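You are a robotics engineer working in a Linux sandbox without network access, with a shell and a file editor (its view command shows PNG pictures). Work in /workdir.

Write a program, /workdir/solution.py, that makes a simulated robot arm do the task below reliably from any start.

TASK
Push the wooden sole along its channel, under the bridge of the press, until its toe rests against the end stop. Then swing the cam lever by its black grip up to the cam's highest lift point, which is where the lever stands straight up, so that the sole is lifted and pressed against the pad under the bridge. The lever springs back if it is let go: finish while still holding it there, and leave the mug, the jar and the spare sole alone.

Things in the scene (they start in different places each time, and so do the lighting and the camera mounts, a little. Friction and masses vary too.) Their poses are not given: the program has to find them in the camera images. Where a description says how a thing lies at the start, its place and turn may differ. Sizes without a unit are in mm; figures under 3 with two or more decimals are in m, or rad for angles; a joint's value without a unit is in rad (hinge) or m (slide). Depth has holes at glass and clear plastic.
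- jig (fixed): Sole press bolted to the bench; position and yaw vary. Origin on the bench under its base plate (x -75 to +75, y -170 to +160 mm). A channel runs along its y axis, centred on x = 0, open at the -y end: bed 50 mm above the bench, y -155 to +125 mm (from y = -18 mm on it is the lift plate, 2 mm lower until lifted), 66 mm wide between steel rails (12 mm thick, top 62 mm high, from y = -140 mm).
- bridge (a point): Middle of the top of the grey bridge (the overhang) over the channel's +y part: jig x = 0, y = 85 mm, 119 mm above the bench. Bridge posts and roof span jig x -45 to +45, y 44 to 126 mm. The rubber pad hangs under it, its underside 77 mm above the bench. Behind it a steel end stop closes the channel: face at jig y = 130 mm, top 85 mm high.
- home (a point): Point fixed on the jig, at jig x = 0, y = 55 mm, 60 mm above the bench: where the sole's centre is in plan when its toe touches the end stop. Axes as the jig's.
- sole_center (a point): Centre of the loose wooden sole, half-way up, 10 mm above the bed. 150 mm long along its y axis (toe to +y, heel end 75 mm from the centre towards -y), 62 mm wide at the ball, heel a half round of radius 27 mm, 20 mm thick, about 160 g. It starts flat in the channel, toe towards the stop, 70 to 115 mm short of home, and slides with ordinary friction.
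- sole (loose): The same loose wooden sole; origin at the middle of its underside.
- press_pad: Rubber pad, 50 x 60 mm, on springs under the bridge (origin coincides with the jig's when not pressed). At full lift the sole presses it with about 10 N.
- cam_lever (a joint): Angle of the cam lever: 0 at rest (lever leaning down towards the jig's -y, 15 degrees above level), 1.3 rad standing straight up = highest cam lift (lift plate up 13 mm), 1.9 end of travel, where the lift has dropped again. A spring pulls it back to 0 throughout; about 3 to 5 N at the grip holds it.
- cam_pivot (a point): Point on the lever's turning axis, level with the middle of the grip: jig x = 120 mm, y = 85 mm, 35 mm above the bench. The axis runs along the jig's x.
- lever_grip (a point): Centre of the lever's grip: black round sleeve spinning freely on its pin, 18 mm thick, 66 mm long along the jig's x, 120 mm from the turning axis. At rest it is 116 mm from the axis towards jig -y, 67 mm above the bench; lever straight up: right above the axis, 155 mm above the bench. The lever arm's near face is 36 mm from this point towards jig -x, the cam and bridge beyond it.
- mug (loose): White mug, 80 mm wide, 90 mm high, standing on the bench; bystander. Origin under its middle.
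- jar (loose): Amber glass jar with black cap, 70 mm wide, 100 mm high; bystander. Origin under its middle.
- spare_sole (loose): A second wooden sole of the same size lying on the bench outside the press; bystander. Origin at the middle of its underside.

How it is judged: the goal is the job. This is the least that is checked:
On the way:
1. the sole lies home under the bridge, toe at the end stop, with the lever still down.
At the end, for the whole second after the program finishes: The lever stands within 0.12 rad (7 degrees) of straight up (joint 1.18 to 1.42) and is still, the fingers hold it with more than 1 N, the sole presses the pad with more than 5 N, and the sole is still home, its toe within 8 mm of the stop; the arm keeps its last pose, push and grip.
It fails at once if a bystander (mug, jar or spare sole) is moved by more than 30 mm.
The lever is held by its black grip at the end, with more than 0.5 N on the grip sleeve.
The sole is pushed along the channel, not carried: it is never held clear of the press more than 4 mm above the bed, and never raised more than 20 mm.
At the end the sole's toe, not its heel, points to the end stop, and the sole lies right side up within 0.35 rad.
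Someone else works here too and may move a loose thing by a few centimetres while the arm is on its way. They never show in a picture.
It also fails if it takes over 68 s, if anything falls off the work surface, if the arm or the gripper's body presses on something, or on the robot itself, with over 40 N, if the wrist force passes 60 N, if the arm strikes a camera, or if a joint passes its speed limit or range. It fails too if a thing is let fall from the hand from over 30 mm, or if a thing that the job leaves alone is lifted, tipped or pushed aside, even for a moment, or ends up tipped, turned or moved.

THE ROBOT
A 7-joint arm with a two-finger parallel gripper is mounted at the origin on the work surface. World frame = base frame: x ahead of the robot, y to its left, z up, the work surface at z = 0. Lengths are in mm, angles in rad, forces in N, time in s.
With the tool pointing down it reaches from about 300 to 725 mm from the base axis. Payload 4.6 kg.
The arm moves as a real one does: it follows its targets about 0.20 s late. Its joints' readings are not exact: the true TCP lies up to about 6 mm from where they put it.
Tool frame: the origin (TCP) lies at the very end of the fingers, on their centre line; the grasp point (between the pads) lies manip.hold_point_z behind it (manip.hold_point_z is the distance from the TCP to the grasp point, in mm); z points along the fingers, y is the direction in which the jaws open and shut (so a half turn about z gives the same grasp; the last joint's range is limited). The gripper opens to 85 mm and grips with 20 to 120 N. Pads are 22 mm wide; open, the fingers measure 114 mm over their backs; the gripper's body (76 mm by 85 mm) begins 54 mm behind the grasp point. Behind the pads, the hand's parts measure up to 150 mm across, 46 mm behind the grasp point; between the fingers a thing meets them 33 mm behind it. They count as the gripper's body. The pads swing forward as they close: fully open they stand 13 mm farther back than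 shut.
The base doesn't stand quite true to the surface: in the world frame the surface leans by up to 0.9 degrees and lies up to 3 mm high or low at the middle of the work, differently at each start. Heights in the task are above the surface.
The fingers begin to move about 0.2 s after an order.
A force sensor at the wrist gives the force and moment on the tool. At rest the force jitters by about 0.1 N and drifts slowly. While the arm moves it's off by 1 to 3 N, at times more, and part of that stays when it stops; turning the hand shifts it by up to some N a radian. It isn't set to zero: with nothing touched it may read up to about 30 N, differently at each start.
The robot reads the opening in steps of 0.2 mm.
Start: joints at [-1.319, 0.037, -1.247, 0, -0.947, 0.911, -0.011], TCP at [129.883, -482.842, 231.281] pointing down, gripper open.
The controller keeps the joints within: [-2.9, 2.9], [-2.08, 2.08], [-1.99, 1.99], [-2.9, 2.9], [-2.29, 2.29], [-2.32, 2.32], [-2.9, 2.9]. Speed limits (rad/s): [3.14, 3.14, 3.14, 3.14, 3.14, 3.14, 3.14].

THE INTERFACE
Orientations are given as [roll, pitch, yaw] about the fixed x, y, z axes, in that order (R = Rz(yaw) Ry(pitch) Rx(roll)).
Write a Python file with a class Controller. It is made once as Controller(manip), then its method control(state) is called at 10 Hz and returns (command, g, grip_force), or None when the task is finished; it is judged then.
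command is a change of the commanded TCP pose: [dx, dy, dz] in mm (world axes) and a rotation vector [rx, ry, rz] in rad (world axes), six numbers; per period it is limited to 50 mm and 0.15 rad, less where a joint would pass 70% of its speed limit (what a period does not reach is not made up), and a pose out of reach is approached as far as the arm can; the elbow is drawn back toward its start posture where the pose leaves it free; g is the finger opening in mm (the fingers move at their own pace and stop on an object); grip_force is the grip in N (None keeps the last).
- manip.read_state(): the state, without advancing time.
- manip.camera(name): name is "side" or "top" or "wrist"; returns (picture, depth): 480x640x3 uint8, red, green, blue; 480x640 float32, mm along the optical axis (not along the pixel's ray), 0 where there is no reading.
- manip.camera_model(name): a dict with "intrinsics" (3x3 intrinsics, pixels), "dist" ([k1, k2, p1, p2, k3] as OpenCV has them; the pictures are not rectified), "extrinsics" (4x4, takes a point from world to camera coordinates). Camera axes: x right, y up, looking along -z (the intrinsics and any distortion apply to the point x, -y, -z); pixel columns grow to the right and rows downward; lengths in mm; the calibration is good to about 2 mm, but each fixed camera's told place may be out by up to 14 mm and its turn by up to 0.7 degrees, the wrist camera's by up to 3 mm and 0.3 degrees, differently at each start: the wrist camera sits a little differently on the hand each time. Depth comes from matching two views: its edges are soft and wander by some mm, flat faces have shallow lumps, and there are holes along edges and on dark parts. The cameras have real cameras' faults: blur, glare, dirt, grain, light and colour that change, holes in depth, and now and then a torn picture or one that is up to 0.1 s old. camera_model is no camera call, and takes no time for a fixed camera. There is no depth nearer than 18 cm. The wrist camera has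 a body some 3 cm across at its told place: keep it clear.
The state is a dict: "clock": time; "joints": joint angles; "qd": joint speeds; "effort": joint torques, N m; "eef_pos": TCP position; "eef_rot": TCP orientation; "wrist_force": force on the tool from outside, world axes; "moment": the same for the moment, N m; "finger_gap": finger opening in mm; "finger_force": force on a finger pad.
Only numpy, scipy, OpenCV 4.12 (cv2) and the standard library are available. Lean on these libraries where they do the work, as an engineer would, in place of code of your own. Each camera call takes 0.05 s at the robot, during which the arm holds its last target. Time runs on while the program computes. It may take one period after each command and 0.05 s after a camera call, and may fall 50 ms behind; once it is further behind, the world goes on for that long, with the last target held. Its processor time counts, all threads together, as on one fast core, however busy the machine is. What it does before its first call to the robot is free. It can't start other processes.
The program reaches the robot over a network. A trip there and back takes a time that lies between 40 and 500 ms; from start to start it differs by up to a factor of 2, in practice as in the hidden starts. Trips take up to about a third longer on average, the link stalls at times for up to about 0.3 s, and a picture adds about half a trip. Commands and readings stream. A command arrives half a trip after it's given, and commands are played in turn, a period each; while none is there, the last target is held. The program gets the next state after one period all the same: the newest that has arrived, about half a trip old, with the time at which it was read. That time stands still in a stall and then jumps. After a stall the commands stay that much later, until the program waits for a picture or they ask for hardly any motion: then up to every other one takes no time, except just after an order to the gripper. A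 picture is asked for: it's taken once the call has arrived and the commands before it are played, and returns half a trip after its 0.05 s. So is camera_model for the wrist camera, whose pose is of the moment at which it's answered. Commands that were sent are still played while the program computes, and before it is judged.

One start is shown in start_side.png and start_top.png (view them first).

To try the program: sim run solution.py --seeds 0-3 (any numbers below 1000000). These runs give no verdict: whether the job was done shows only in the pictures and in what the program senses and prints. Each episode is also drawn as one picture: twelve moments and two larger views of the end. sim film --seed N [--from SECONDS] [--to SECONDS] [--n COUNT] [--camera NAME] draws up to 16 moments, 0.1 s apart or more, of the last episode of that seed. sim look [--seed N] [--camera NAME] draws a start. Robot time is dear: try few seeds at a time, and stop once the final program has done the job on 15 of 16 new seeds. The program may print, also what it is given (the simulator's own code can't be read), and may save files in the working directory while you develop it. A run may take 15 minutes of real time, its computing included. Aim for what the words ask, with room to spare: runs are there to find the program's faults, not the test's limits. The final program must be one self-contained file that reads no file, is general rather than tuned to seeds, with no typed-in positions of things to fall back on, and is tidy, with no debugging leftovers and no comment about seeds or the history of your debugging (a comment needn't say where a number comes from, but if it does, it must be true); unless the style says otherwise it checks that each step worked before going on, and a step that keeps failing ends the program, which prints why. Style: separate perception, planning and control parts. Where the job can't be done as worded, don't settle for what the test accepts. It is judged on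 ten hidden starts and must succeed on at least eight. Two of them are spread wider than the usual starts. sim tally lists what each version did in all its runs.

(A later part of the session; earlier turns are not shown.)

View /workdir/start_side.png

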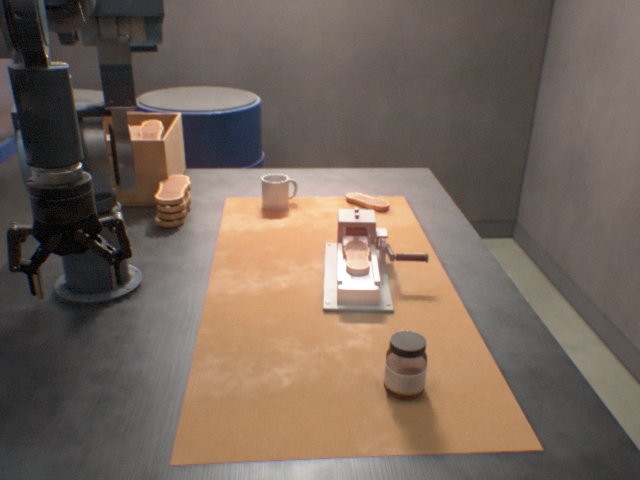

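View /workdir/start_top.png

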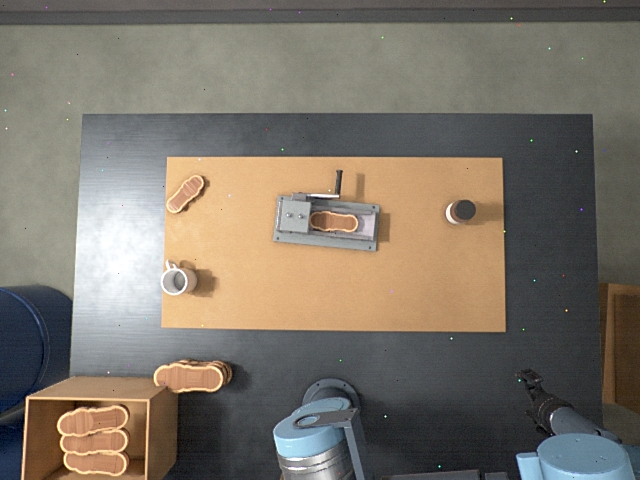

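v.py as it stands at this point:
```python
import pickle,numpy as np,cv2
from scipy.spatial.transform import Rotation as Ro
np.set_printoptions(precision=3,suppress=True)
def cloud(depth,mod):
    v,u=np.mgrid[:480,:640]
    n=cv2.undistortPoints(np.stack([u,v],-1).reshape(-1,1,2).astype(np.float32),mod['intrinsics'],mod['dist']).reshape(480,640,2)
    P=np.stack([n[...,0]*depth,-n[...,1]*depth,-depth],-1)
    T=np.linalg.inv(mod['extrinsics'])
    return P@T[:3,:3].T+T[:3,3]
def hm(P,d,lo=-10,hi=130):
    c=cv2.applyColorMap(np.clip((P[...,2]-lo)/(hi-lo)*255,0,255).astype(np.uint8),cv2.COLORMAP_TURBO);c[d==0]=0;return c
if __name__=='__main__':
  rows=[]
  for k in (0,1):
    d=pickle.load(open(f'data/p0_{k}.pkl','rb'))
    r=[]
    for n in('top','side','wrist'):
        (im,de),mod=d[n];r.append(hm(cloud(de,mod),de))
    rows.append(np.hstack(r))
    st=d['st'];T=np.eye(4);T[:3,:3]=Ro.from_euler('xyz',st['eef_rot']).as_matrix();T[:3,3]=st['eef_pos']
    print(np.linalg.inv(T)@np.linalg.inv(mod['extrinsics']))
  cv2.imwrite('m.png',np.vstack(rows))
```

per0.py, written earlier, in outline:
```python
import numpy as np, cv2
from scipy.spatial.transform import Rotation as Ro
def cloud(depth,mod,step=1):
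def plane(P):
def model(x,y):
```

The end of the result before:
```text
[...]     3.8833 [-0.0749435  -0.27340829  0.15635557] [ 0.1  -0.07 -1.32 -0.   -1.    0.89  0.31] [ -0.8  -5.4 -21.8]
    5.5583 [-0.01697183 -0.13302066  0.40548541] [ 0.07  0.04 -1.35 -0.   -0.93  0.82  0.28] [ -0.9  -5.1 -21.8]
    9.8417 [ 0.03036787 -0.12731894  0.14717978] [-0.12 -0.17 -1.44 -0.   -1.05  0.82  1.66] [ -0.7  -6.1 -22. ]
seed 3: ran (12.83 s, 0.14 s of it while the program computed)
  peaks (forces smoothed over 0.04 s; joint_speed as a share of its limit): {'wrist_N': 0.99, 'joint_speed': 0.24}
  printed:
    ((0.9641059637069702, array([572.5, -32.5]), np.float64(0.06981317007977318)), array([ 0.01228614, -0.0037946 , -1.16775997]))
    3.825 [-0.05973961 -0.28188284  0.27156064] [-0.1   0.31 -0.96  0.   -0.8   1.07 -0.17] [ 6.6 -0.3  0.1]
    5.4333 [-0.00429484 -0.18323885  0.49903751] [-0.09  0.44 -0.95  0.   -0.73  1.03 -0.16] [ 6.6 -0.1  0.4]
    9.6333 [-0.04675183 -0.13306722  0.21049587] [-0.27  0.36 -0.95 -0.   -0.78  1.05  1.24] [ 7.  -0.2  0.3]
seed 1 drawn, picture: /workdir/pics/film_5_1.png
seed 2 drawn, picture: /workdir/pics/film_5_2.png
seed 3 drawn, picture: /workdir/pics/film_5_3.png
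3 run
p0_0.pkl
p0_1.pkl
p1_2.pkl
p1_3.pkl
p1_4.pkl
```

```bash
cd /workdir; python3 -c "
from v import *
rows=[]
for k in (2,3,4):
    log,shots,co=pickle.load(open(f'data/p1_{k}.pkl','rb'))
    rows.append(np.hstack([s[1][0][...,::-1] for s in (shots[1],shots[2],shots[4])]))
    if k<4: rows.append(np.hstack([hm(cloud(s[1][1],s[2]),s[1][1]) for s in (shots[1],shots[2],shots[4])]))
cv2.imwrite('m.png',np.vstack(rows[:3]+rows[4:]))
"
```

View /workdir/m.png

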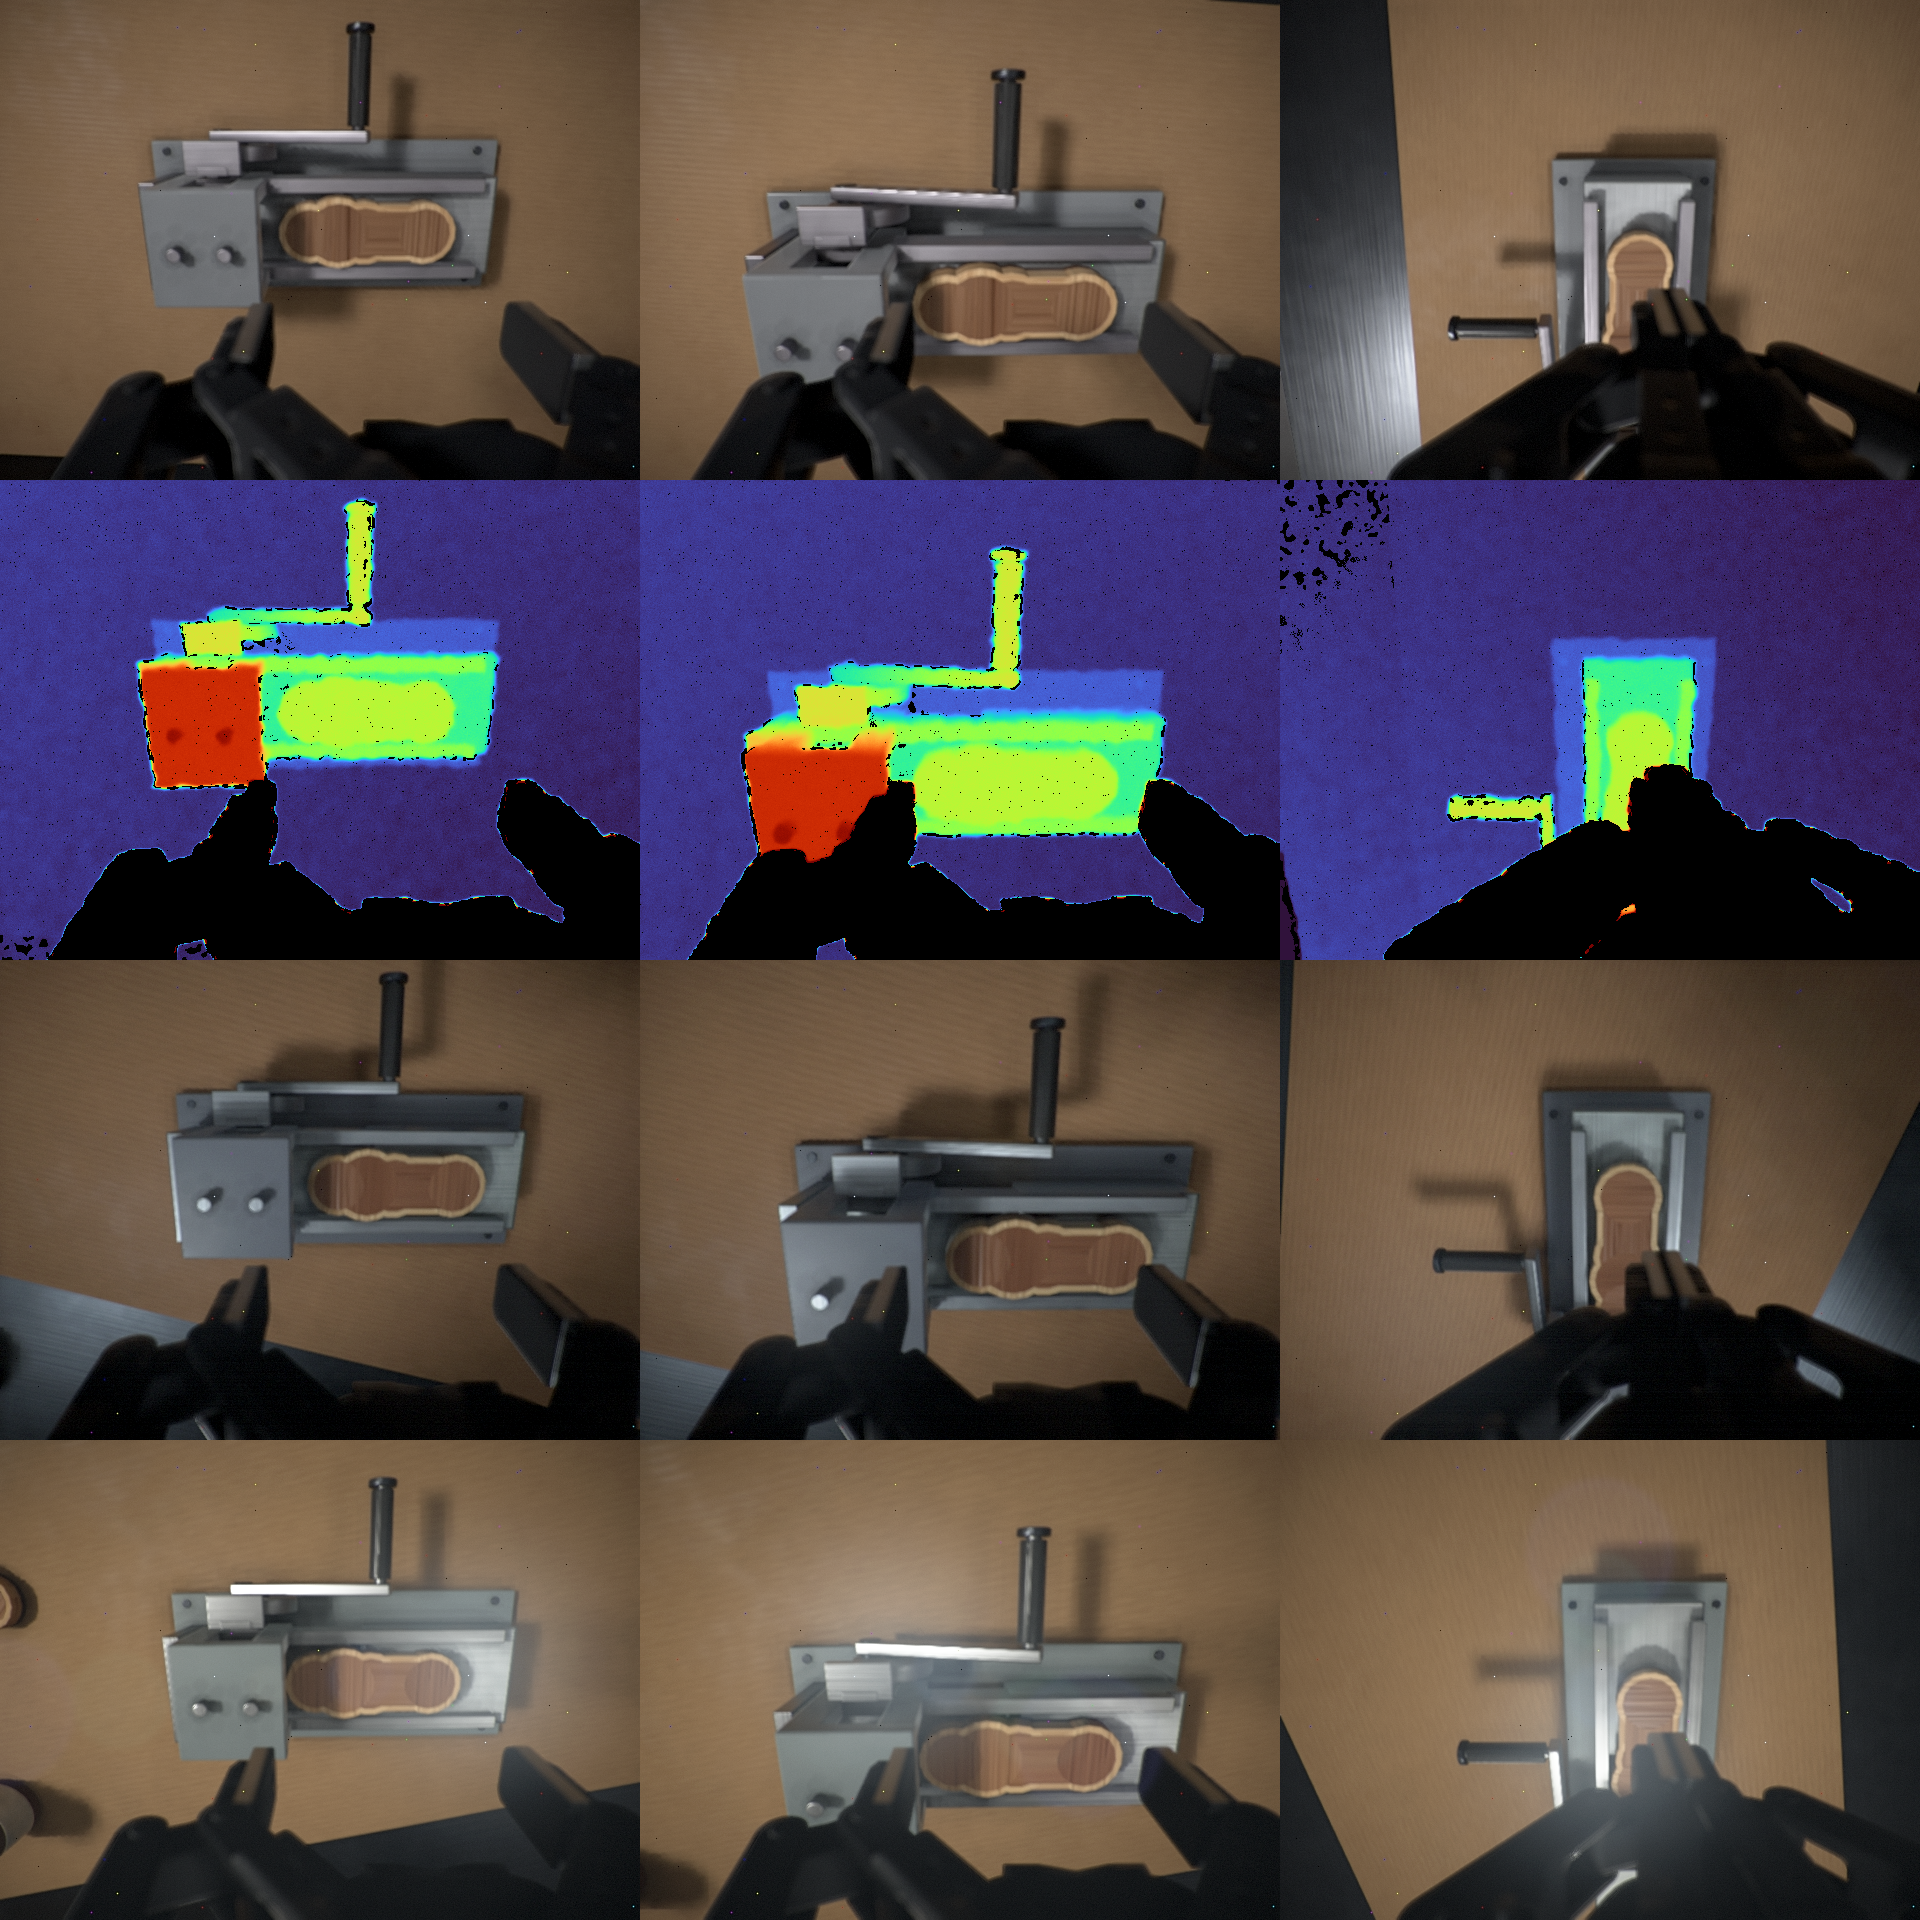

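```bash
cd /workdir; cat > per1.py <<'E'
from per0 import *
import pickle,time
from scipy.optimize import least_squares
np.set_printoptions(precision=2,suppress=True)
B=np.array([(-75,75,-170,160,-9,10),(-45,45,-155,-18,-9,50),(-45,45,-18,130,-9,48),(33,45,-140,44,0,62),(-45,-33,-140,44,0,62),(-45,45,44,126,100,119)],float)
def sdf(Q):
    d=Q[:,2].copy()
    for b in B:
        q=np.maximum(b[0::2]-Q,Q-b[1::2]); d=np.minimum(d,np.linalg.norm(np.maximum(q,0),axis=1)+np.minimum(q.max(1),0))
    g=np.maximum(np.hypot(Q[:,1]+31,Q[:,2]-67)-9,abs(Q[:,0]-120)-33)
    return np.minimum(d,g)
def loc(P,v): return Ro.from_euler('ZYX',v[3:]).inv().apply(P-v[:3])
def proj(P,mod):
    c=(P@mod['extrinsics'][:3,:3].T+mod['extrinsics'][:3,3])*[1,-1,-1]
    return cv2.projectPoints(c,np.zeros(3),np.zeros(3),mod['intrinsics'],mod['dist'])[0].reshape(-1,2)
if __name__=='__main__':
  rows=[]
  for k in (2,3,4):
    log,shots,((sc,xy,a),c)=pickle.load(open(f'data/p1_{k}.pkl','rb'))
    for si in (1,2,3):
        _,(im,de),mod,st=shots[si]
        P=cloud(de,mod,3); v=np.r_[xy,0,a,0,0]; Q=loc(P,v); P=P[(abs(Q[:,0]-30)<150)&(abs(Q[:,1])<220)]
        v[2]=np.percentile(P[:,2],25); t=time.process_time()
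        for fs in (6,1.5):
            Q=loc(P,v); m=~((abs(Q[:,0])<33)&(Q[:,2]>54)&(Q[:,2]<90))&~((Q[:,0]>45)&(Q[:,0]<88)&(Q[:,1]>-45)&(Q[:,2]>15))
            v=least_squares(lambda v:sdf(loc(P[m],v)),v,loss='cauchy',f_scale=fs,x_scale=[1,1,1,.005,.005,.005],max_nfev=25).x
        Q=loc(P,v);print(k,si,v[:3],np.degrees(v[3:]),len(P),round(time.process_time()-t,2))
        def med(a,b,c,d): 
            z=Q[(Q[:,0]>a)&(Q[:,0]<b)&(Q[:,1]>c)&(Q[:,1]<d),2];return np.median(z) if len(z) else np.nan
        print('    ',np.array([med(90,150,30,200),med(55,70,-160,-60),med(-25,25,-150,-135),med(36,42,-130,0),med(-15,15,-70,-20),med(-35,35,50,120),med(95,145,-34,-28)]))
        if si==1:
            gx,gy=np.mgrid[170:-90:-.5,190:-200:-.5]
            Pf=cloud(de,mod,1);Qf=loc(Pf,v);H=np.zeros(gx.shape,np.uint8)
            o=np.argsort(Qf[:,2]);Qf=Qf[o]
            i=((170-Qf[:,0])*2).astype(int);j=((190-Qf[:,1])*2).astype(int);ok=(i>=0)&(i<H.shape[0])&(j>=0)&(j<H.shape[1])
            H[i[ok],j[ok]]=np.clip((Qf[ok,2]+10)*1.8,1,255);H=np.where(H>0,H,cv2.dilate(H,np.ones((3,3))));Hc=cv2.applyColorMap(H,cv2.COLORMAP_TURBO)
            big=cv2.resize(im[...,::-1],None,fx=2,fy=2)
            for b in list(B)+[(87,153,-40,-22,0,67)]:
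                C=np.array([[b[0],b[2],b[5]],[b[1],b[2],b[5]],[b[1],b[3],b[5]],[b[0],b[3],b[5]]])
                cv2.polylines(Hc,[np.c_[(190-C[:,1])*2,(170-C[:,0])*2].astype(np.int32)],True,(255,255,255))
                cv2.polylines(big,[(proj(Ro.from_euler('ZYX',v[3:]).apply(C)+v[:3],mod)*2+1).astype(np.int32)],True,(0,255,0))
            rows.append(np.hstack([np.pad(Hc,((0,120),(0,0),(0,0))),big[:640,250:1100]]))
  cv2.imwrite('m.png',np.vstack(rows))
E
OMP_NUM_THREADS=1 python3 per1.py
```

View /workdir/m.png

```text
2 1 [564.94 -24.78  -4.6 ] [ 4.51 -0.36  0.28] 14741 0.2
     [  0.19   9.22  49.26  61.45  69.65 118.67  73.39]
2 2 [565.39 -25.61  -4.44] [ 4.34 -0.37  0.26] 17595 0.39
     [  0.06   9.35  49.47  61.28  69.61 118.61  73.79]
2 3 [567.18 -24.49  -4.53] [ 4.3  -0.55  0.29] 9819 0.11
     [  nan  9.26 49.1  61.32 69.71 47.57  1.72]
3 1 [445.75   2.04  -1.56] [15.74  1.23  0.25] 14861 0.19
     [  0.15   9.43  49.45  61.21  69.53 118.36  73.66]
3 2 [445.84   0.66  -1.47] [16.04  1.21  0.24] 17744 0.24
     [  0.14   9.31  49.33  61.16  69.65 118.48  73.34]
3 3 [449.72   2.72  -1.39] [16.55  1.07  0.36] 10005 0.14
     [ 0.12  9.58 49.07 61.02 69.46 48.01  0.85]
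4 1 [437.81  65.62  -5.21] [-11.43   0.35   0.24] 14797 0.17
     [  0.06   9.18  49.55  61.28  70.01 118.89  74.12]
4 2 [438.17  66.37  -4.91] [-11.38   0.35   0.25] 17674 0.18
     [  0.04   9.3   49.6   61.51  69.93 118.88  73.7 ]
4 3 [441.92  69.44  -5.29] [-11.     0.52   0.44] 9917 0.11
     [12.42  9.33 49.28 61.21 69.81 52.31  1.29]
```

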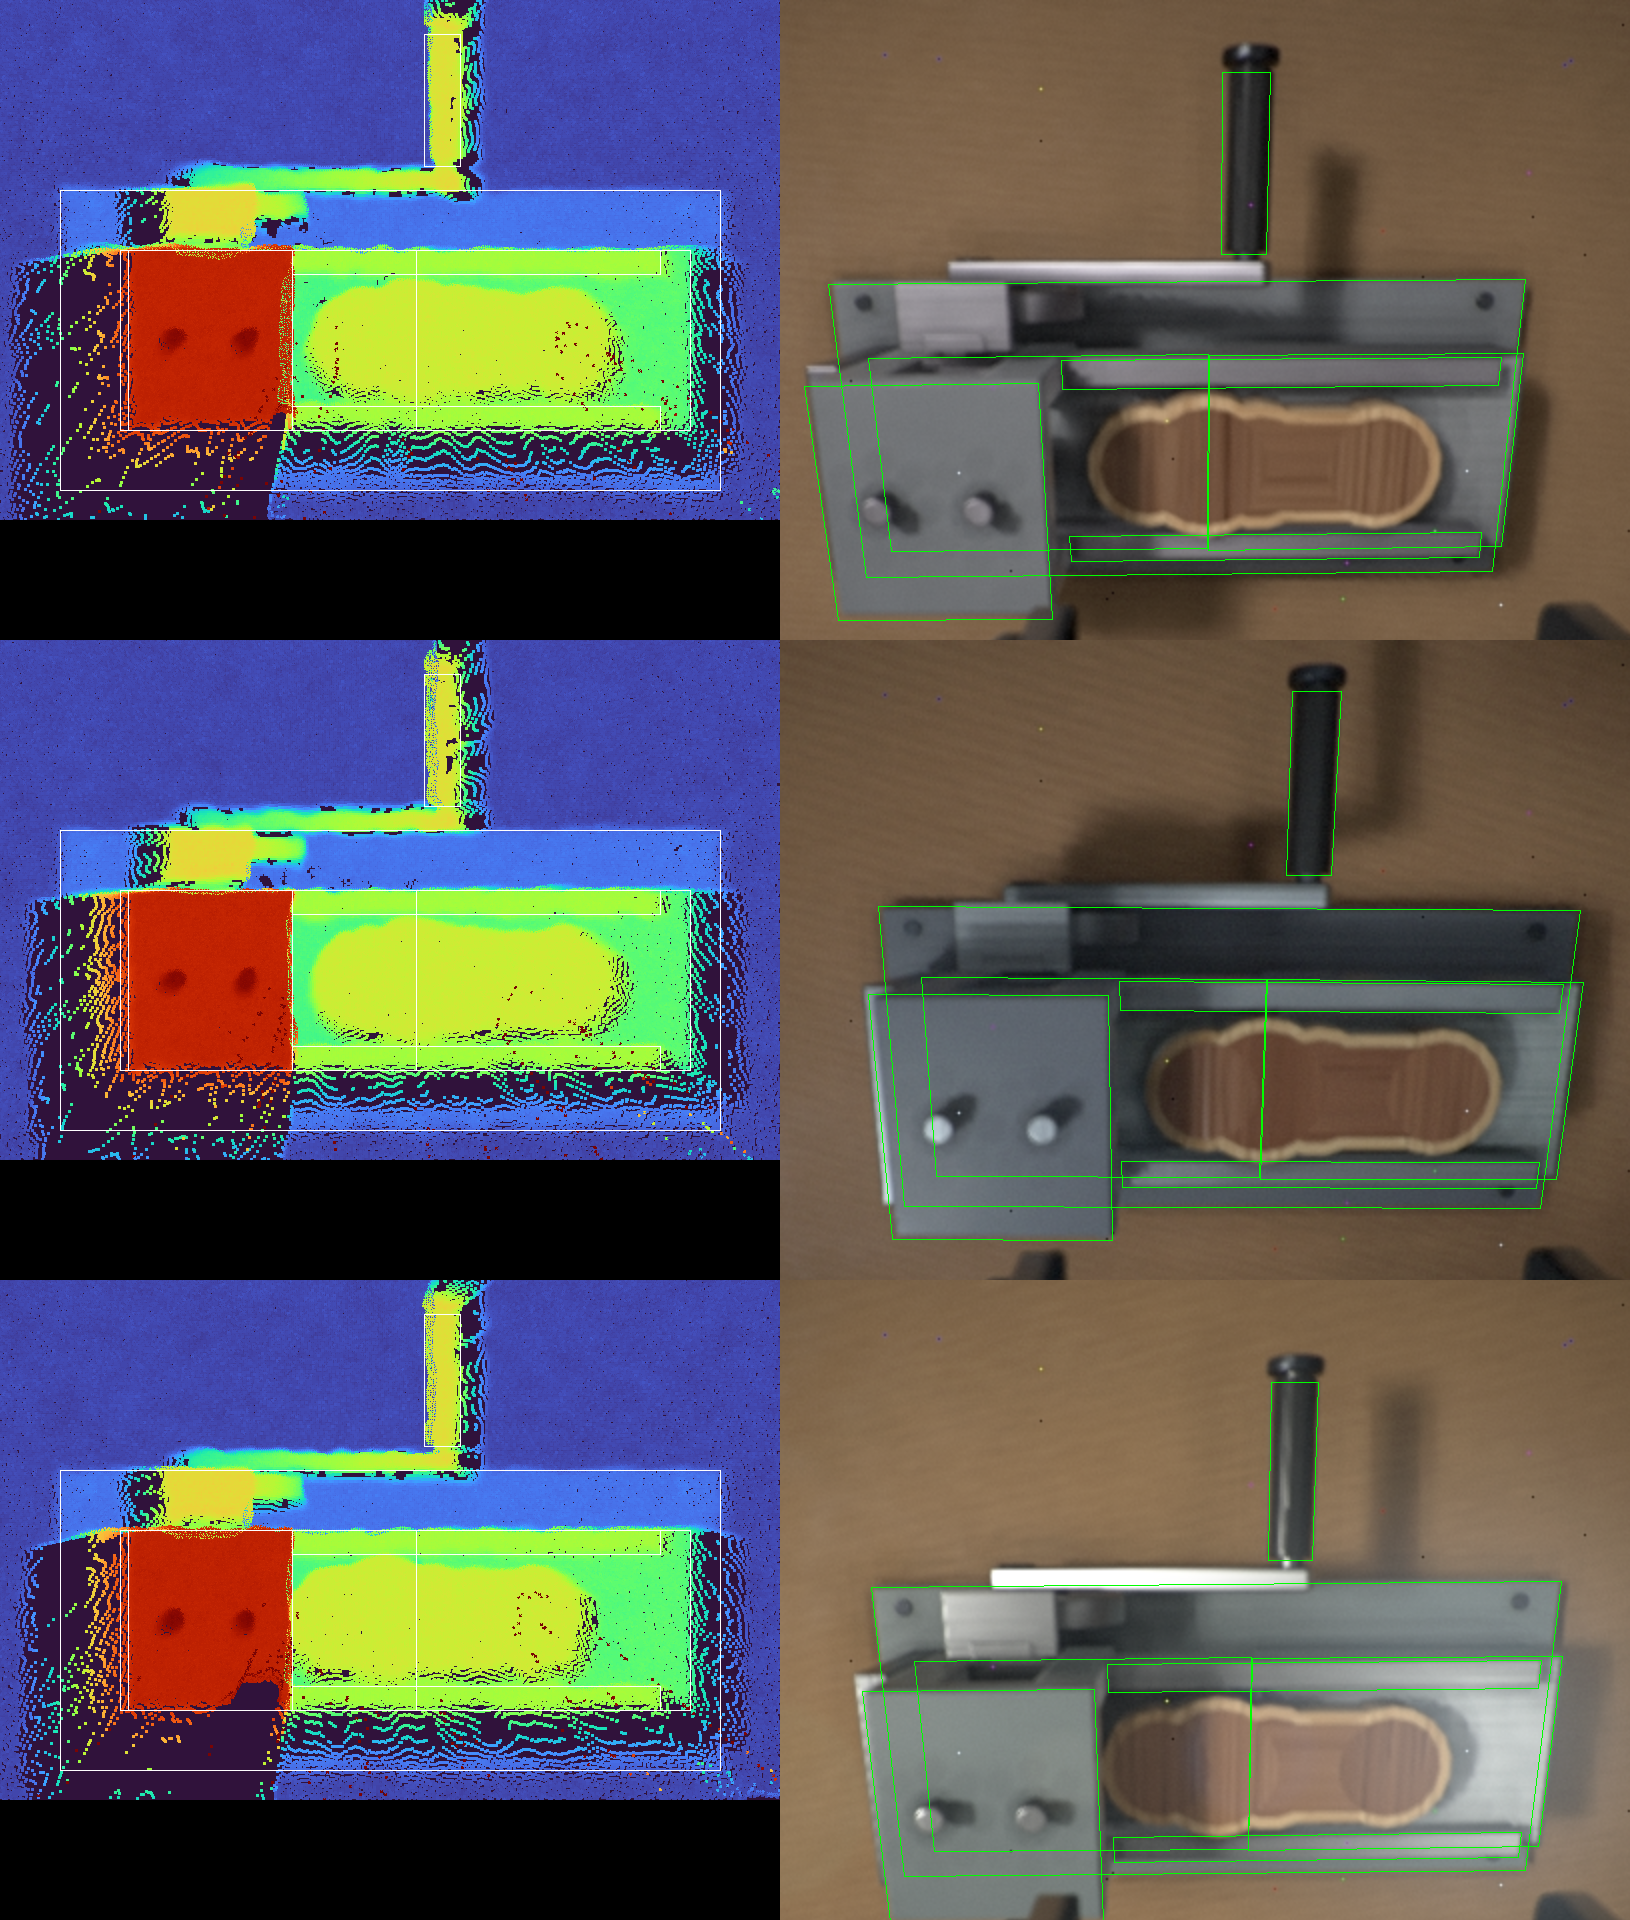

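```bash
cd /workdir; cat > solution.py <<'E'
"""Push a wooden sole home in a press, then raise the press's cam lever and hold it upright.

Perception finds the press and the sole in depth pictures, planning turns the press's frame into
tool poses, and control streams those poses to the arm and checks each step.
Lengths are in mm, angles in rad, forces in N and times in s.
"""
from collections import deque
from dataclasses import dataclass

import cv2
import numpy as np
from scipy.optimize import least_squares
from scipy.spatial.transform import Rotation

# The press in its own frame. Boxes are (x from, x to, y from, y to, z from, z to), lowest first.
JIG_BOXES = np.array([
    (-75, 75, -170, 160, -20, 10),    # base plate
    (-45, 45, -18, 130, -20, 48),     # lift plate
    (-45, 45, -155, -18, -20, 50),    # bed
    (33, 45, -140, 44, 0, 62),        # rail
    (-45, -33, -140, 44, 0, 62),      # rail
    (-45, 45, 44, 126, 100, 119),     # bridge roof
], float)
BED_Z = 50.0
BRIDGE_Y = 44.0
HEEL_HOME_Y = -20.0
HEEL_RADIUS = 27.0
SOLE_THICKNESS = 20.0
PIVOT = np.array([120.0, 85.0, 35.0])
LEVER_LENGTH = 120.0
LEVER_UPRIGHT = 1.3
GRIP_REST = np.array([120.0, -31.0, 67.0])
GRIP_RADIUS = 9.0
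GRIP_LENGTH = 66.0

PERIOD = 0.1
PAD_WIDTH = 22.0


class StepFailed(Exception):
    """A step did not have the effect it should have had."""


# ---------------------------------------------------------------------------------- perception

@dataclass
class Frame:
    """Pose of the jig in the world."""
    origin: np.ndarray
    rotation: Rotation

    def to_world(self, points):
        return self.rotation.apply(points) + self.origin

    def to_local(self, points):
        return self.rotation.apply(points - self.origin, inverse=True)

    def moved(self, step):
        """This frame after a shift and a turn (six numbers) along its own axes."""
        return Frame(self.to_world(step[:3]), self.rotation * Rotation.from_rotvec(step[3:]))


def point_cloud(depth, model, stride=1):
    """World points of every stride-th pixel that has a depth reading."""
    rows, cols = (stride * index for index in np.nonzero(depth[::stride, ::stride] > 0))
    if len(rows) < 1000:
        raise StepFailed("the picture has hardly any depth readings")
    pixels = np.c_[cols, rows].astype(np.float32).reshape(-1, 1, 2)
    rays = cv2.undistortPoints(pixels, model["intrinsics"], model["dist"]).reshape(-1, 2)
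    points = np.c_[rays[:, 0], -rays[:, 1], -np.ones(len(rays))] * depth[rows, cols, None]
    to_world = np.linalg.inv(model["extrinsics"])
    return points @ to_world[:3, :3].T + to_world[:3, 3]


def bench_plane(points):
    """Coefficients (a, b, c) of the dominant, nearly level plane z = a x + b y + c."""
    design = np.c_[points[:, :2], np.ones(len(points))]
    plane = np.array([0.0, 0.0, np.median(points[:, 2])])
    for band in (25, 12, 7, 5):
        near = np.abs(points[:, 2] - design @ plane) < band
        plane = np.linalg.lstsq(design[near], points[near, 2], rcond=None)[0]
    return plane


def jig_heights(x, y):
    """Height of the press over points of its own plan, with a sole in it and the lever down."""
    heights = np.zeros(x.shape, np.float32)
    for x0, x1, y0, y1, _, top in JIG_BOXES:
        heights[(x > x0) & (x < x1) & (y > y0) & (y < y1)] = top
    heights[(np.abs(x) < HEEL_RADIUS) & (y > -110) & (y < BRIDGE_Y)] = BED_Z + SOLE_THICKNESS
    on_grip = (np.abs(x - GRIP_REST[0]) < GRIP_LENGTH / 2) & (np.abs(y - GRIP_REST[1]) < GRIP_RADIUS)
    heights[on_grip] = GRIP_REST[2]
    return heights


def find_jig(points):
    """Rough pose of the press: its height template matched over the bench at every yaw."""
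    cell, half = 6.0, 34
    limits = np.array([(150.0, 870.0), (-600.0, 600.0)])
    inside = np.all((points[:, :2] > limits[:, 0]) & (points[:, :2] < limits[:, 1]), axis=1)
    points = points[inside & (np.abs(points[:, 2] - 60) < 120)]
    if len(points) < 1000:
        raise StepFailed("the top camera does not see the bench")
    plane = bench_plane(points[::7])
    above = points[:, 2] - points[:, :2] @ plane[:2] - plane[2]
    bins = np.round(np.ptp(limits, axis=1) / cell).astype(int)
    total, count = (cv2.GaussianBlur(np.histogramdd(points[:, :2], bins, limits, weights=w)[0], (0, 0), 1)
                    for w in (above, None))
    height_map = np.pad(total / (count + 1e-3), half).astype(np.float32)

    gx, gy = np.mgrid[-half:half + 1, -half:half + 1] * cell
    matches = []
    for yaw in np.radians(np.arange(-180, 180, 4)):
        c, s = np.cos(yaw), np.sin(yaw)
        template = cv2.GaussianBlur(jig_heights(c * gx + s * gy, c * gy - s * gx), (0, 0), 1)
        _, score, _, (col, row) = cv2.minMaxLoc(cv2.matchTemplate(height_map, template, cv2.TM_CCORR_NORMED))
        matches.append((score, row, col, yaw))
    score, row, col, yaw = max(matches)
    if score < 0.85:
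        raise StepFailed(f"nothing on the bench looks like the press (best match {score:.2f})")
    xy = limits[:, 0] + (np.array([row, col]) + 0.5) * cell
    return Frame(np.r_[xy, 0.0], Rotation.from_euler("z", yaw))


def jig_distance(points):
    """Signed distance from jig-frame points to the bench, the press and the resting grip."""
    radial = np.linalg.norm(points[:, 1:] - GRIP_REST[1:], axis=1) - GRIP_RADIUS
    distance = np.minimum(points[:, 2], np.maximum(radial, np.abs(points[:, 0] - GRIP_REST[0]) - GRIP_LENGTH / 2))
    for box in JIG_BOXES:
        excess = np.maximum(box[0::2] - points, points - box[1::2])
        outside = np.linalg.norm(np.maximum(excess, 0), axis=1)
        distance = np.minimum(distance, outside + np.minimum(excess.max(axis=1), 0))
    return distance


def modelled(points):
    """Which jig-frame points lie near the press and are neither sole nor cam and lever arm."""
    x, y, z = points.T
    sole = (np.abs(x) < 33) & (z > 54) & (z < 90)
    cam = (x > 45) & (x < 88) & (y > -45) & (z > 15)
    return (x > -110) & (x < 170) & (np.abs(y) < 205) & ~sole & ~cam


def refine_jig(points, jig):
    """Exact pose of the press, from a close view and a rough pose."""
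    for scale in (8.0, 3.0, 1.5):
        local = jig.to_local(points)
        local = local[modelled(local)]
        if len(local) < 1000:
            raise StepFailed("the wrist camera does not see the press")
        here = Frame(np.zeros(3), Rotation.identity())
        fit = least_squares(lambda step: jig_distance(here.moved(step).to_local(local)), np.zeros(6),
                            loss="cauchy", f_scale=scale, x_scale=[1, 1, 1, 0.005, 0.005, 0.005], max_nfev=15)
        jig = jig.moved(fit.x)
    local = jig.to_local(points)
    raised = local[modelled(local) & (local[:, 2] > 30)]
    share = np.mean(np.abs(jig_distance(raised)) < 3) if len(raised) > 200 else 0.0
    if share < 0.7:
        raise StepFailed(f"the close view does not fit the press (only {share:.0%} of its points do)")
    return jig


def find_heel(points, jig):
    """Jig y of the sole's heel end: where the middle of the channel steps up by a sole's thickness."""
    x, y, z = jig.to_local(points).T
    strip = (np.abs(x) < 10) & (y > -220) & (y < BRIDGE_Y - 5) & (z < BED_Z + SOLE_THICKNESS + 8)
    order = np.argsort(y[strip])
    y, high = y[strip][order], z[strip][order] > BED_Z + SOLE_THICKNESS / 2
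    if high.sum() < 50:
        raise StepFailed("no sole is to be seen in the channel")
    edge = np.argmin(np.cumsum(np.where(high, 1, -1)))
    return y[edge]


# ------------------------------------------------------------------------------------ planning

@dataclass
class Pose:
    """A TCP pose in the world."""
    position: np.ndarray
    rotation: Rotation


class Plan:
    """The tool poses for one pose of the press."""
    PUSH_Z = BED_Z + 8.0
    TRAVEL_Z = 170.0
    EASY_REACH = 650.0
    MAX_LEAN = 0.35

    def __init__(self, jig, hold_point_z):
        self.jig = jig
        self.hold_point_z = hold_point_z
        self.along_channel = jig.rotation.apply([0.0, 1.0, 0.0])
        reach = max(np.linalg.norm(jig.to_world(self.grip_centre(angle))[:2]) for angle in (0.0, LEVER_UPRIGHT))
        self.lean = np.clip((reach - self.EASY_REACH) / 250.0, 0.0, self.MAX_LEAN)

    def pose(self, point, turn=0.0, lean=0.0):
        """Tool down at a jig point; unturned, its jaws open along the channel. It can lean to point outwards."""
        return Pose(self.jig.to_world(point), self.jig.rotation * Rotation.from_euler("xyz", [np.pi, -lean, turn]))

    def view(self):
        """The wrist camera sees the whole press, clear of the open fingers."""
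        return self.pose([0.0, -30.0, 245.0])

    def pusher(self, front_y, z=PUSH_Z):
        """Shut fingers, their leading side at front_y; the hand's narrow side faces the bridge."""
        return self.pose([0.0, front_y - PAD_WIDTH / 2, z], turn=-np.pi / 2)

    def pusher_front(self, position):
        return self.jig.to_local(position)[1] + PAD_WIDTH / 2

    @staticmethod
    def spoke(angle):
        """Unit vector from the lever's axis to its grip, in the jig's frame."""
        short = LEVER_UPRIGHT - angle
        return np.array([0.0, -np.sin(short), np.cos(short)])

    def grip_centre(self, angle):
        return PIVOT + LEVER_LENGTH * self.spoke(angle)

    def holding(self, angle, above=0.0):
        """Grasp point on the grip. The sleeve spins freely, so the hand need not turn with the lever."""
        pose = self.pose(self.grip_centre(angle) + [0.0, 0.0, above], lean=self.lean)
        return Pose(pose.position + pose.rotation.apply([0.0, 0.0, self.hold_point_z]), pose.rotation)

    def lever_angle(self, pose):
        """Angle of a lever whose grip is at the grasp point of this pose."""
        grasp = pose.position - pose.rotation.apply([0.0, 0.0, self.hold_point_z])
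        _, y, z = self.jig.to_local(grasp) - PIVOT
        return LEVER_UPRIGHT + np.arctan2(y, z)


# ------------------------------------------------------------------------------------- control

def ease(duration):
    """Fractions of the way, one per period, of a move that starts and ends at rest."""
    t = np.linspace(0.0, 1.0, max(3, int(np.ceil(duration / PERIOD))) + 1)[1:]
    return t * t * (3 - 2 * t)


class Arm:
    """Keeps the commanded pose and the latest readings. Motions are generators, one command per period."""

    def __init__(self, state):
        self.history = deque(maxlen=3)
        self.update(state)
        self.target = self.pose
        self.opening = 85.0
        self.grip_force = 20.0
        self.force_zero = state["wrist_force"]

    def update(self, state):
        self.state = state
        self.pose = Pose(np.array(state["eef_pos"]), Rotation.from_euler("xyz", state["eef_rot"]))
        if not self.history or state["clock"] > self.history[-1]["clock"]:
            self.history.append(state)

    @property
    def force(self):
        return self.state["wrist_force"] - self.force_zero

    def zero_force(self):
        self.force_zero = np.mean([state["wrist_force"] for state in self.history], axis=0)

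    def steady(self, key, tolerance):
        """Whether a reading stayed within the tolerance over the last few fresh states."""
        values = [state[key] for state in self.history]
        return len(values) == self.history.maxlen and np.max(np.ptp(values, axis=0)) < tolerance

    def step_to(self, pose):
        command = np.r_[pose.position - self.target.position, (pose.rotation * self.target.rotation.inv()).as_rotvec()]
        self.target = pose
        return command

    def shift(self, offset):
        return self.step_to(Pose(self.target.position + offset, self.target.rotation))

    def wait_until(self, condition, timeout):
        for _ in range(int(timeout / PERIOD)):
            if condition():
                return True
            yield np.zeros(6)
        return False

    def move(self, goal, speed=300.0, turn_speed=1.2, force_limit=np.inf):
        """Straight move with the given peak speeds."""
        start = self.target
        travel = goal.position - start.position
        turn = (goal.rotation * start.rotation.inv()).as_rotvec()
        for part in ease(1.5 * max(np.linalg.norm(travel) / speed, np.linalg.norm(turn) / turn_speed)):
            yield from self.guard(force_limit)
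            yield self.step_to(Pose(start.position + part * travel, Rotation.from_rotvec(part * turn) * start.rotation))

    def guard(self, force_limit):
        """On too much force, take the target back to where the arm is and give up the step."""
        load = np.linalg.norm(self.force)
        if load > force_limit:
            yield self.shift(self.pose.position - self.target.position)
            raise StepFailed(f"the hand met {load:.0f} N of unexpected resistance")

    def settle(self, force_limit=np.inf):
        """Wait until the arm rests at its target."""
        def miss():
            return np.linalg.norm(self.pose.position - self.target.position)

        def done():
            return (miss() < 2.5 and self.steady("eef_pos", 0.5)) or np.linalg.norm(self.force) > force_limit

        arrived = yield from self.wait_until(done, 3.0)
        yield from self.guard(force_limit)
        if not arrived:
            distance, self.target = miss(), self.pose
            raise StepFailed(f"the arm stopped {distance:.0f} mm from its target")

    def press(self, direction, force, max_travel):
        """Creep along a direction until something pushes back with this force.

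        The target is never far ahead of the last reading, which bounds the force whatever the link's delay.
        """
        step, max_lead = 0.5, 2.0
        start = self.target.position
        for _ in range(int(12.0 / PERIOD)):
            if -self.force @ direction > force:
                return
            if (self.target.position - start) @ direction > max_travel:
                break
            lead = (self.target.position - self.pose.position) @ direction
            yield self.shift(direction * np.clip(max_lead - lead, 0.0, step))
        raise StepFailed("the hand did not meet the resistance it was feeling for")


class Controller:
    """Runs the job step by step, checking each step and repeating one that failed."""
    ATTEMPTS = 3
    TIME_LIMIT = 66.0

    def __init__(self, manip):
        self.manip = manip
        self.arm = None
        self.plan = None
        self.heel_y = None
        self.job = self.run()

    def control(self, state):
        if self.arm is None:
            self.arm = Arm(state)
        self.arm.update(state)
        try:
            if state["clock"] > self.TIME_LIMIT:
                raise StepFailed("out of time")
            command = next(self.job, None)
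        except StepFailed as failure:
            print(f"Giving up: {failure}")
            return None
        return None if command is None else (command, self.arm.opening, self.arm.grip_force)

    def run(self):
        yield from self.attempt("finding the press", self.locate)
        yield from self.attempt("measuring the press", self.survey)
        yield from self.attempt("pushing the sole home", self.seat_sole, self.recover_push)
        yield from self.attempt("raising the lever", self.raise_lever, self.recover_lever)
        print(f"Done: holding the lever at {self.plan.lever_angle(self.arm.pose):.2f} rad")

    def attempt(self, name, step, recover=None):
        for number in range(1, self.ATTEMPTS + 1):
            try:
                return (yield from step())
            except StepFailed as failure:
                print(f"{name}, attempt {number}: {failure}")
            if recover:
                yield from recover()
        raise StepFailed(f"{name} failed {self.ATTEMPTS} times")

    def scan(self, camera, stride):
        _, depth = self.manip.camera(camera)
        return point_cloud(depth, self.manip.camera_model(camera), stride)

    def locate(self):
        yield np.zeros(6)
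        self.plan = Plan(find_jig(self.scan("top", 1)), self.manip.hold_point_z)

    def survey(self):
        """Measure the press and the sole with the wrist camera."""
        self.arm.opening = 85.0
        yield from self.arm.move(self.plan.view(), speed=450.0)
        yield from self.arm.settle()
        points = self.scan("wrist", 1)
        self.plan = Plan(refine_jig(points[::13], self.plan.jig), self.manip.hold_point_z)
        self.heel_y = find_heel(points, self.plan.jig)

    def seat_sole(self):
        arm, plan = self.arm, self.plan
        start_y = self.heel_y - 40.0
        arm.opening = 0.0
        yield from arm.move(plan.pusher(start_y, plan.TRAVEL_Z))
        yield from arm.move(plan.pusher(start_y, plan.PUSH_Z + 25.0), speed=200.0)
        yield from arm.settle()
        arm.zero_force()
        yield from arm.move(plan.pusher(start_y), speed=40.0, force_limit=10.0)
        yield from arm.move(plan.pusher(HEEL_HOME_Y - 8.0), speed=60.0, force_limit=12.0)
        yield from arm.settle(force_limit=12.0)
        yield from arm.press(plan.along_channel, 7.0, 18.0)
        self.touch = plan.pusher_front(arm.pose.position)
        yield from self.leave_channel()
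        yield from self.attempt("measuring the press", self.survey)
        if abs(self.heel_y - HEEL_HOME_Y) > 4.0:
            raise StepFailed(f"the sole is {HEEL_HOME_Y - self.heel_y:.0f} mm short of home")

    def leave_channel(self):
        back_y = self.plan.pusher_front(self.arm.target.position) - 10.0
        height = self.plan.jig.to_local(self.arm.target.position)[2]
        yield from self.arm.move(self.plan.pusher(back_y, height), speed=50.0)
        yield from self.arm.move(self.plan.pusher(back_y, self.plan.TRAVEL_Z), speed=200.0)

    def recover_push(self):
        pass
        yield

    def raise_lever(self):
        arm, plan = self.arm, self.plan
        arm.opening = 55.0
        yield from arm.move(plan.holding(0.0, above=90.0))
        yield from arm.move(plan.holding(0.0, above=35.0), speed=200.0)
        yield from arm.settle()
        arm.zero_force()
        yield from arm.move(plan.holding(0.0), speed=50.0, force_limit=12.0)
        yield from arm.settle(force_limit=12.0)
        arm.zero_force()
        arm.opening = 0.0
        yield from arm.wait_until(lambda: False, 2.5)
        for part in ease(7.0):
            yield from arm.guard(35.0)
            yield arm.step_to(plan.holding(part * LEVER_UPRIGHT))
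        yield from arm.wait_until(lambda: False, 1.5)

    def recover_lever(self):
        raise StepFailed("stop")
        yield
E
cat > mk.sh <<'X'
cat solution.py - > dbg.py <<'E'

import pickle, os
_Base = Controller
class Controller(_Base):
    def __init__(s, m):
        super().__init__(m); s.log=[]; s.shots=[]
    def scan(s, camera, *a):
        im, depth = s.manip.camera(camera); mod=s.manip.camera_model(camera)
        s.shots.append((camera,im,depth,mod))
        return point_cloud(depth, mod, *a)
    def survey(s):
        yield from super().survey()
        print('  t %.1f jig'%s.arm.state['clock'], s.plan.jig.origin.round(1), np.degrees(s.plan.jig.rotation.as_euler('xyz')).round(2), 'heel %.1f'%s.heel_y, 'lean %.2f'%s.plan.lean, 'touch', getattr(s,'touch',None))
    def control(s, st):
        r = super().control(st)
        if s.plan:
            j=s.plan.jig; g=s.job; names=[]
            while g is not None: names.append(g.gi_code.co_name); g=g.gi_yieldfrom
            s.log.append(('/'.join(names[2:]),st['clock'], j.to_local(s.arm.target.position), j.to_local(st['eef_pos']), j.rotation.inv().apply(s.arm.force), st['finger_gap'], st['finger_force'], st['joints'], s.plan.lever_angle(s.arm.pose)))
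        if r is None:
            s.shots.append(('wrist',*s.manip.camera('wrist'),s.manip.camera_model('wrist')))
            s.shots.append(('side',*s.manip.camera('side'),s.manip.camera_model('side')))
            s.shots.append(('top',*s.manip.camera('top'),s.manip.camera_model('top')))
            f='/workdir/data/r_%d_%d.pkl'%tuple(s.plan.jig.origin[:2]); print(f)
            pickle.dump((s.log,s.shots,s.plan.jig.origin,s.plan.jig.rotation.as_rotvec()),open(f,'wb'))
        return r
E
X
cat > show.py <<'E'
import pickle,sys,numpy as np
np.set_printoptions(precision=1,suppress=True,floatmode='fixed')
log=pickle.load(open(sys.argv[1],'rb'))[0]
for i,l in enumerate(log):
    if float(sys.argv[2])<=l[1]<=float(sys.argv[3]) and i%int(sys.argv[4])==0:
        print('%.2f'%l[1],l[0][-14:],l[2],l[3],'F',l[4],'%.1f %.1f a=%.2f'%(l[5],l[6],l[8]))
E
sh mk.sh; sim run dbg.py --seeds 1
```

```text
seed 1: ran (35.25 s, 0.57 s of it while the program computed)
  peaks (forces smoothed over 0.04 s; joint_speed as a share of its limit): {'wrist_N': 35.67, 'joint_speed': 0.36}
  printed:
      t 3.2 jig [445.5   2.1  -1.7] [ 0.25  1.18 15.96] heel -119.3 lean 0.00 touch None
      t 17.5 jig [ 4.459e+02 -2.000e-01 -1.700e+00] [ 0.28  1.15 15.97] heel -17.3 lean 0.00 touch -22.813655452694306
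    Done: holding the lever at 1.30 rad
    /workdir/data/r_445_0.pkl
seed 1 drawn, picture: /workdir/pics/film_6_1.png
1 run
```

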